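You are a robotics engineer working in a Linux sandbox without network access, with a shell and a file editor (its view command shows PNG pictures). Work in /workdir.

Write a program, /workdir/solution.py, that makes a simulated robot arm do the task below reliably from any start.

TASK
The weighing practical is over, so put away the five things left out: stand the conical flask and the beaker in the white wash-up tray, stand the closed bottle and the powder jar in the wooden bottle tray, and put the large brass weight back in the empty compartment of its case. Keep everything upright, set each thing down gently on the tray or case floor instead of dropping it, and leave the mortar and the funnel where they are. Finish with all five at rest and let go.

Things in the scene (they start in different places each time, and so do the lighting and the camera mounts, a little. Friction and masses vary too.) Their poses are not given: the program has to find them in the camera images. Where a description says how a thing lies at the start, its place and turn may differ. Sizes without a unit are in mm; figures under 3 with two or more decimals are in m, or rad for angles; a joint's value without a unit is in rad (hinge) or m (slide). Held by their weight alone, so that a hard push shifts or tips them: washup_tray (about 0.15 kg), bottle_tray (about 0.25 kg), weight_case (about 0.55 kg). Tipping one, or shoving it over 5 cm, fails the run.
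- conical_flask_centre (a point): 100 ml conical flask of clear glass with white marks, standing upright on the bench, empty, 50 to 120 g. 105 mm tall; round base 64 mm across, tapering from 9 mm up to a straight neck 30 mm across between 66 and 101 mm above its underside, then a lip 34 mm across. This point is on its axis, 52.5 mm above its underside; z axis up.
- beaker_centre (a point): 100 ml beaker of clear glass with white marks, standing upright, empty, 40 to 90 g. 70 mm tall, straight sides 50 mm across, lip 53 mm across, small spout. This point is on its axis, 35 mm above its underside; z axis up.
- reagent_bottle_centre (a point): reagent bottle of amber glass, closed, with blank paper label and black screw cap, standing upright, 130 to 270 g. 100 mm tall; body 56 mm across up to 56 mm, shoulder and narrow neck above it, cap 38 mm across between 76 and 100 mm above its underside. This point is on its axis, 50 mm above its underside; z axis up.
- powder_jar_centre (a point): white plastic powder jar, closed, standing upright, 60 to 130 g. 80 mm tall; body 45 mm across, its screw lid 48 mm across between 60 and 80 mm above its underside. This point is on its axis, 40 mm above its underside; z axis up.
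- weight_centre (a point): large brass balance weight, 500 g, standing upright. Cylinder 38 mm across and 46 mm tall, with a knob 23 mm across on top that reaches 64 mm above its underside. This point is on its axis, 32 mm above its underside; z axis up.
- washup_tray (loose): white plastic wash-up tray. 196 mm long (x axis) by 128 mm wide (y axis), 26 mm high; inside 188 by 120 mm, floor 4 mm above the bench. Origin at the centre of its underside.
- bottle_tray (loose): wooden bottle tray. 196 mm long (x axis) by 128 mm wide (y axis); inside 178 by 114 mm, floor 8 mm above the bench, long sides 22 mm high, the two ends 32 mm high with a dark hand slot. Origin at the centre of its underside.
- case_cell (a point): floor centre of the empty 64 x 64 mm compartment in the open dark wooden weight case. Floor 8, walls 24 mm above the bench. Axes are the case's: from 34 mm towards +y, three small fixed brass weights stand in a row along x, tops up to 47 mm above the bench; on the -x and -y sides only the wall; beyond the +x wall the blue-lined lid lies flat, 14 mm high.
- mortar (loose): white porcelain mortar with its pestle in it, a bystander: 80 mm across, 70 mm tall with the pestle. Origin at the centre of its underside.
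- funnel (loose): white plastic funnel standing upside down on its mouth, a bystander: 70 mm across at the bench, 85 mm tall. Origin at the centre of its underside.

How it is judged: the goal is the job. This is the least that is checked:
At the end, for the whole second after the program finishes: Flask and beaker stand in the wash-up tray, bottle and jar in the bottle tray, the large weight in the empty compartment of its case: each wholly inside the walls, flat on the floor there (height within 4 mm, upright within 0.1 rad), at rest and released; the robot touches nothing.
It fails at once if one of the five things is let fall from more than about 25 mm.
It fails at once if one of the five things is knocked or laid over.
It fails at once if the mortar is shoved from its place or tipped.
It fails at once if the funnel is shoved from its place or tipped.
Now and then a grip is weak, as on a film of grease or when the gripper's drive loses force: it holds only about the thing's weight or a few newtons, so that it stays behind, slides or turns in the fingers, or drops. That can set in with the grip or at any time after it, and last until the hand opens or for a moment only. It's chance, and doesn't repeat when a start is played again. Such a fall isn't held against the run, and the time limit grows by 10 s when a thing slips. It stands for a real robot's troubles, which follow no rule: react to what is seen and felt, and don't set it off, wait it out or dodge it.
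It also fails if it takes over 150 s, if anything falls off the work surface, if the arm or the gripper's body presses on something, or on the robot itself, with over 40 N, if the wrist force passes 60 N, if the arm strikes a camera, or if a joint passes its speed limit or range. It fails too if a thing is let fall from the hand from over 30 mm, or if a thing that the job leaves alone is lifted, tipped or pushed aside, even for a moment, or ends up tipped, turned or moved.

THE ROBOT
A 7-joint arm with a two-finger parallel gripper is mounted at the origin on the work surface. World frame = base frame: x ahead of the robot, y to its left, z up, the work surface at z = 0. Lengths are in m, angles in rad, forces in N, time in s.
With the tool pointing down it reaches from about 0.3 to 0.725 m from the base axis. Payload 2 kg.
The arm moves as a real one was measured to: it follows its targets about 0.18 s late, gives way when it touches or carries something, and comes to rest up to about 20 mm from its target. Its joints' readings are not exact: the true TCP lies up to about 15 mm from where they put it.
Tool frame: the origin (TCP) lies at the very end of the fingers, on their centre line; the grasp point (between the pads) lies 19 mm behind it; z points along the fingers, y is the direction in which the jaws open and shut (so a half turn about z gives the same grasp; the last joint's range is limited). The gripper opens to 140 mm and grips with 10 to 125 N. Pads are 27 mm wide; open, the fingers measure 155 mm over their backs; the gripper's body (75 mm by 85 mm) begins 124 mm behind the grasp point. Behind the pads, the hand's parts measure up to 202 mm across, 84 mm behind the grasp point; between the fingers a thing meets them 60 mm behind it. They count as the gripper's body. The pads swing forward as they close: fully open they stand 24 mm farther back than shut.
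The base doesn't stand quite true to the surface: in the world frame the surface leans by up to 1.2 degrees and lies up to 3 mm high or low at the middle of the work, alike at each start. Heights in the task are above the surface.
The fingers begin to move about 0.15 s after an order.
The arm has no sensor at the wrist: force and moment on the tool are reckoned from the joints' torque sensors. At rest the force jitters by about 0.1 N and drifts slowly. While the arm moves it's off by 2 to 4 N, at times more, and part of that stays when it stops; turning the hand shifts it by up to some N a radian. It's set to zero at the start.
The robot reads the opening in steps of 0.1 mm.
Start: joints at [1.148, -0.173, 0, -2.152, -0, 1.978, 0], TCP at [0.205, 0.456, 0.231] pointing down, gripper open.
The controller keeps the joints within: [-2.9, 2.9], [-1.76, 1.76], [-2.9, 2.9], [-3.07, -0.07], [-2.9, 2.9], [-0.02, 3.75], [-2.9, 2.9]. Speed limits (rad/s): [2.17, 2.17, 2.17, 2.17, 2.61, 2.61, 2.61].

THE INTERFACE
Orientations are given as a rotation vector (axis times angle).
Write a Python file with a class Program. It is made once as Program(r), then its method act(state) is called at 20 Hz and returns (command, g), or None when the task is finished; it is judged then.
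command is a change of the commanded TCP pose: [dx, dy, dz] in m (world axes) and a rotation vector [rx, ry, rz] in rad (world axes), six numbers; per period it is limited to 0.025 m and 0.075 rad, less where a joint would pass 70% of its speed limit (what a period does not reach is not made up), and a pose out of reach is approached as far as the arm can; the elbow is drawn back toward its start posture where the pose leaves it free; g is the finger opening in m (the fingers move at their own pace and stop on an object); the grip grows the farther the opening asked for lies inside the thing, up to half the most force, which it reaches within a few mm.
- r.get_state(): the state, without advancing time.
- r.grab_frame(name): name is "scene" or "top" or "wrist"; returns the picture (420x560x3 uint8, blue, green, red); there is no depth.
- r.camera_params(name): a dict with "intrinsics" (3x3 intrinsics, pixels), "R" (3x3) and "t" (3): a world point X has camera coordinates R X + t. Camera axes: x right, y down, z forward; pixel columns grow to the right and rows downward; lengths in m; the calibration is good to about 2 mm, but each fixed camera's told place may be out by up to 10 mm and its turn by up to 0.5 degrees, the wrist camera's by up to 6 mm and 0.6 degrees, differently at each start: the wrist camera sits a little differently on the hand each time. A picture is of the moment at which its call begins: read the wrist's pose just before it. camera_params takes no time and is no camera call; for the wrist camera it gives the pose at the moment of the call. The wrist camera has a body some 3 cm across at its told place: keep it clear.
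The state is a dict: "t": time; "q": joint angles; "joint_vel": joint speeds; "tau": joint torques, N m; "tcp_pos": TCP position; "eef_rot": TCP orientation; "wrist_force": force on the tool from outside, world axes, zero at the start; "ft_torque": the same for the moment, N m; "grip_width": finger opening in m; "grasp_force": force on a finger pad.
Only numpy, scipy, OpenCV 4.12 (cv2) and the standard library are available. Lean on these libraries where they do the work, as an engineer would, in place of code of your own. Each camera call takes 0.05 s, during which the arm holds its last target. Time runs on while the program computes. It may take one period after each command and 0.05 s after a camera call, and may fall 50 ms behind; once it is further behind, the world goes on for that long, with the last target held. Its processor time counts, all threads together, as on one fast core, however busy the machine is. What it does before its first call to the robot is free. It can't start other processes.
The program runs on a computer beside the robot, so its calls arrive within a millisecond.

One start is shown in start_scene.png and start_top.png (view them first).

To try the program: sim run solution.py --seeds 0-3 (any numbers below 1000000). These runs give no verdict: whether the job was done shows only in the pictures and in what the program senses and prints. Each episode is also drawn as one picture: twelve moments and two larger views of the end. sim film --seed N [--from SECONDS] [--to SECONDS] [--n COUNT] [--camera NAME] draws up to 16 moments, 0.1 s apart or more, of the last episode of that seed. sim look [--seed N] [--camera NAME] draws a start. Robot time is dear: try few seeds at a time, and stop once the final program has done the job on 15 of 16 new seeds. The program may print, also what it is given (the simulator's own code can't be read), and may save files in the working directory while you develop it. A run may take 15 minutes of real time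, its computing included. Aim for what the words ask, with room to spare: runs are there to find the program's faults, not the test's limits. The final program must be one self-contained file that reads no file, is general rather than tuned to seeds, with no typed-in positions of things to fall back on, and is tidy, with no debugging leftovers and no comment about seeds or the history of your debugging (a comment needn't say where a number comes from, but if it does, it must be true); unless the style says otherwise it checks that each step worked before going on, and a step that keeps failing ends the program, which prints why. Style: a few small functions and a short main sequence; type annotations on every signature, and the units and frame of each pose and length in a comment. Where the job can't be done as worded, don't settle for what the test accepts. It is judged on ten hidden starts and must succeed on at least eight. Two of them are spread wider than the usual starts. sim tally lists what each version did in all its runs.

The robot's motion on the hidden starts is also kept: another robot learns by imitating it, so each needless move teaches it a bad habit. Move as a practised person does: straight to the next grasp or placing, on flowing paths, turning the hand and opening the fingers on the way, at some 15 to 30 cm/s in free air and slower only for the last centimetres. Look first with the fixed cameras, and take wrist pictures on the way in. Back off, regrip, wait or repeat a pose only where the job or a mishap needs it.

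View /workdir/start_scene.png

View /workdir/start_top.png

```bash
cd /workdir; ls -la; sim --help; sim run --help; sim look --help; sim film --help; nproc; python3 -c "import sys,numpy,scipy,cv2;print(sys.version,numpy.__version__,scipy.__version__)"; pip list 2>/dev/null
```

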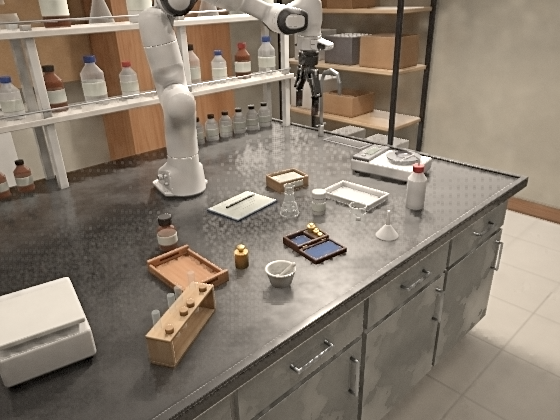

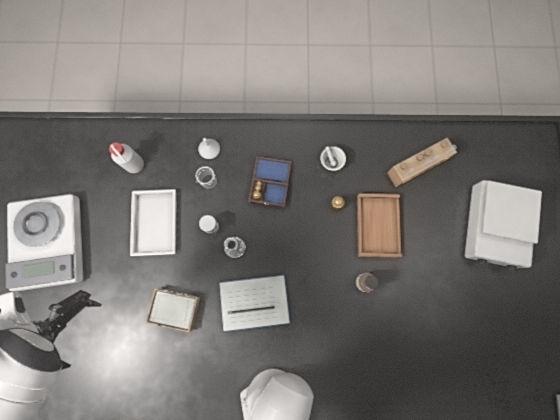

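```text
total 644
drwxr-xr-x  3 agent agent   4096 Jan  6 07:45 .
drwxr-xr-x 23 root  root    4096 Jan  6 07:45 ..
drwxr-xr-x  2 agent agent   4096 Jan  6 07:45 pics
-rw-r--r--  1 agent agent 352686 Jan  1  1970 start_scene.png
-rw-r--r--  1 agent agent 289976 Jan  1  1970 start_top.png
usage: sim [-h] {run,look,film,tally} ...

positional arguments:
  {run,look,film,tally}

options:
  -h, --help            show this help message and exit
usage: sim run [-h] [--seeds SEEDS] [--film] program

positional arguments:
  program

options:
  -h, --help     show this help message and exit
  --seeds SEEDS
  --film
usage: sim look [-h] [--seed SEED] [--camera CAMERA]

options:
  -h, --help       show this help message and exit
  --seed SEED
  --camera CAMERA
usage: sim film [-h] [--seed SEED] [--from START] [--to STOP] [--n N]
                [--camera CAMERA]

options:
  -h, --help       show this help message and exit
  --seed SEED
  --from START
  --to STOP
  --n N
  --camera CAMERA
4
3.13.15 (main, Aug  5 2026, 12:25:43) [GCC 15.3.0] 2.3.5 1.16.1
```

```bash
cd /workdir; for s in 0 1 2 3; do sim look --seed $s --camera top; done; sim look --seed 0 --camera wrist; sim look --seed 0; ls -la pics; sim tally
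```

```text
picture: /workdir/pics/look_1.png
picture: /workdir/pics/look_2.png
picture: /workdir/pics/look_3.png
picture: /workdir/pics/look_4.png
picture: /workdir/pics/look_5.png
picture: /workdir/pics/look_6.png
total 1808
drwxr-xr-x 2 agent agent   4096 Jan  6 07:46 .
drwxr-xr-x 3 agent agent   4096 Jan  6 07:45 ..
-rw-r--r-- 1 agent agent 291270 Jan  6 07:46 look_1.png
-rw-r--r-- 1 agent agent 297997 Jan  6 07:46 look_2.png
-rw-r--r-- 1 agent agent 298575 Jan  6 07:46 look_3.png
-rw-r--r-- 1 agent agent 301464 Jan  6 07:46 look_4.png
-rw-r--r-- 1 agent agent 313743 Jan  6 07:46 look_5.png
-rw-r--r-- 1 agent agent 330849 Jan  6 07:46 look_6.png
no runs yet
```

```bash
cd /workdir; cat > mont.py <<'E'
import cv2,sys,numpy as np
out=sys.argv[1]; c=int(sys.argv[2]); ims=[cv2.imread(f) for f in sys.argv[3:]]
while len(ims)%c: ims.append(ims[0]*0)
cv2.imwrite(out,np.vstack([np.hstack(ims[i:i+c]) for i in range(0,len(ims),c)]))
E
python3 mont.py m.png 3 pics/look_[1-6].png
```

View /workdir/m.png

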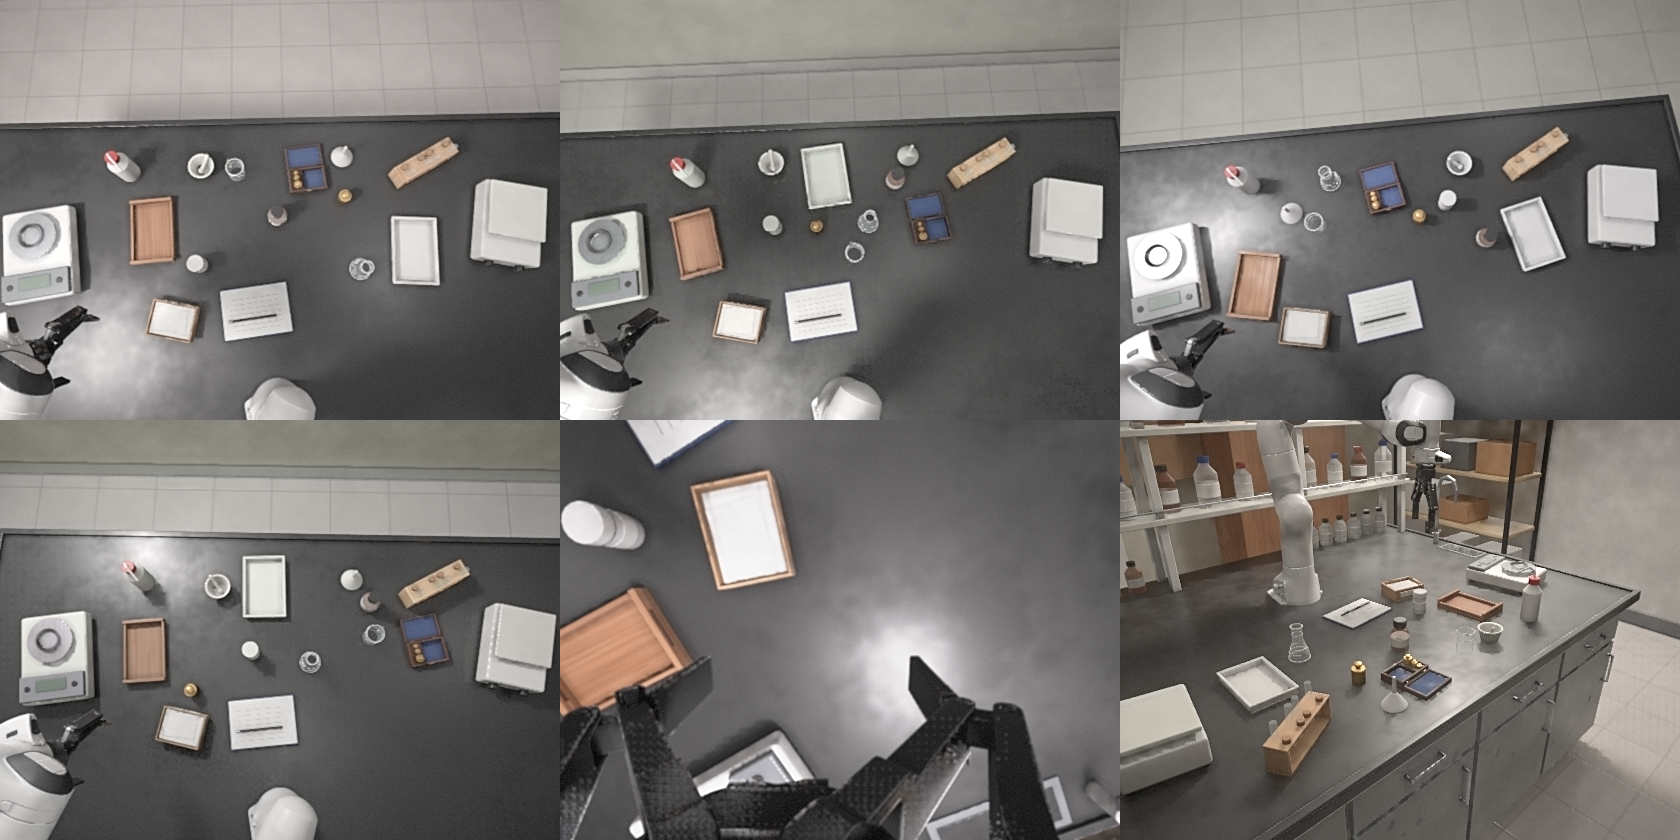

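```bash
cd /workdir; mkdir -p data; cat > probe.py <<'E'
import numpy as np, pickle, glob, time
class Program:
    def __init__(s,r): s.r=r
    def act(s,st):
        d={'state':st}
        for n in ('top','scene','wrist'):
            d[n+'_p']=s.r.camera_params(n); d[n]=s.r.grab_frame(n)
        d['top2']=s.r.grab_frame('top')
        print(st); print({k:v for k,v in d.items() if k.endswith('_p')})
        print([a for a in dir(s.r) if not a.startswith('_')])
        pickle.dump(d,open('/workdir/data/s%d.pkl'%time.time_ns(),'wb'))
        return None
E
time sim run probe.py --seeds 0-1; ls data pics
```

```text
seed 0: ran (1.5 s)
  peaks (forces smoothed over 0.04 s; joint_speed as a share of its limit): {'wrist_N': 0.04, 'joint_speed': 0.0}
  printed:
    {'t': 0.0, 'q': array([ 1.14799209e+00, -1.69578992e-01,  1.55560396e-05, -2.15232149e+00,
            1.30593648e-07,  1.97827285e+00,  1.53241427e-05]), 'joint_vel': array([-0.00125026, -0.00084487, -0.00107719, -0.00056876,  0.00038451,
            0.00196274,  0.00032338]), 'tau': array([ -0.17128988, -26.43391884,  -0.38188756,  24.22575518,
             0.64139784,   2.61019045,   0.02813437]), 'tcp_pos': array([0.20487607, 0.4553587 , 0.228982  ]), 'eef_rot': array([ 2.63606987,  1.70453763, -0.00588897]), 'wrist_force': array([0., 0., 0.]), 'ft_torque': array([-0.0029748 , -0.00192421, -0.00447456]), 'grasp_force': 0.0, 'grip_width': 0.140046}
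    {'top_p': {'intrinsics': array([[380.68711634,   0.        , 282.04503155],
           [  0.        , 380.68711634, 210.28479503],
           [  0.        ,   0.        ,   1.        ]]), 'R': array([[-0.02829447, -0.99950483, -0.01376673],
           [-0.97815381,  0.03052231, -0.20562958],
           [ 0.20594795,  0.0076478 , -0.97853306]]), 't': array([-0.00879837,  0.56053112,  1.09196069])}, 'scene_p': {'intrinsics': array([[468.85214736,   0.        , 280.38734464],
           [  0.        , 468.85214736, 214.67494959],
           [  0.        ,   0.        ,   1.        ]]), 'R': array([[ 0.70448625,  0.70965262,  0.00960593],
           [ 0.32317794, -0.3087162 , -0.89456712],
           [-0.63186639,  0.63331466, -0.44683039]]), 't': array([-0.37843384, -0.11805125,  1.78637905])}, 'wrist_p': {'intrinsics': array([[291.68422996,   0.        , 277.36049838],
           [  0.        , 291.68422996, 210.6483873 ],
           [  0.        ,   0.        ,   1.        ]]), 'R': array([[-9.11761126e-01,  4.10720769e-01,  3.12821176e-04],
           [ 4.01697001e-01,  8.91569923e-01,  2.09147295e-01],
           [ 8.56222360e-02,  1.90818033e-01, -9.77884099e-01]]), 't': array([-0.02059992, -0.51503402,  0.3534265 ])}}
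    ['PlanningError', 'camera_params', 'get_state', 'grab_frame']
seed 1: ran (1.5 s)
  peaks (forces smoothed over 0.04 s; joint_speed as a share of its limit): {'wrist_N': 0.04, 'joint_speed': 0.0}
  printed:
    {'t': 0.0, 'q': array([ 1.14800188e+00, -1.69570025e-01,  1.90955639e-06, -2.15233123e+00,
            2.89482325e-06,  1.97829873e+00, -4.01723555e-06]), 'joint_vel': array([-0.00105579, -0.00035099,  0.00146004,  0.00058171,  0.00055144,
            0.00095329,  0.00070438]), 'tau': array([ -0.16940994, -26.41993029,  -0.37516275,  24.24240698,
             0.65385867,   2.61556303,   0.02791535]), 'tcp_pos': array([0.20487843, 0.455362  , 0.22897516]), 'eef_rot': array([ 2.63606417,  1.7045612 , -0.00588369]), 'wrist_force': array([0., 0., 0.]), 'ft_torque': array([ 0.00441555, -0.01010256,  0.00298895]), 'grasp_force': 0.0, 'grip_width': 0.140046}
    {'top_p': {'intrinsics': array([[380.68711634,   0.        , 282.04503155],
           [  0.        , 380.68711634, 210.28479503],
           [  0.        ,   0.        ,   1.        ]]), 'R': array([[-0.03986032, -0.99893076, -0.0234197 ],
           [-0.97600176,  0.04394574, -0.21328227],
           [ 0.21408342,  0.01435617, -0.97670988]]), 't': array([0.01778122, 0.55080965, 1.10967862])}, 'scene_p': {'intrinsics': array([[468.85214736,   0.        , 280.38734464],
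           [  0.        , 468.85214736, 214.67494959],
           [  0.        ,   0.        ,   1.        ]]), 'R': array([[ 0.71087282,  0.70312444,  0.01660892],
           [ 0.3093483 , -0.2913748 , -0.90520957],
           [-0.63163554,  0.64862682, -0.42464077]]), 't': array([-0.38688069, -0.12077132,  1.78196599])}, 'wrist_p': {'intrinsics': array([[291.68422996,   0.        , 277.36049838],
           [  0.        , 291.68422996, 210.6483873 ],
           [  0.        ,   0.        ,   1.        ]]), 'R': array([[-9.11761126e-01,  4.10720769e-01,  3.12821176e-04],
           [ 4.01697001e-01,  8.91569923e-01,  2.09147295e-01],
           [ 8.56222360e-02,  1.90818033e-01, -9.77884099e-01]]), 't': array([-0.02060106, -0.51503509,  0.35343019])}}
    ['PlanningError', 'camera_params', 'get_state', 'grab_frame']
2 run
data:
s1799221604539759992.pkl
s1799221604934681165.pkl

pics:
look_1.png
look_2.png
look_3.png
look_4.png
look_5.png
look_6.png

real	0m4.372s
user	0m0.037s
sys	0m0.006s
```

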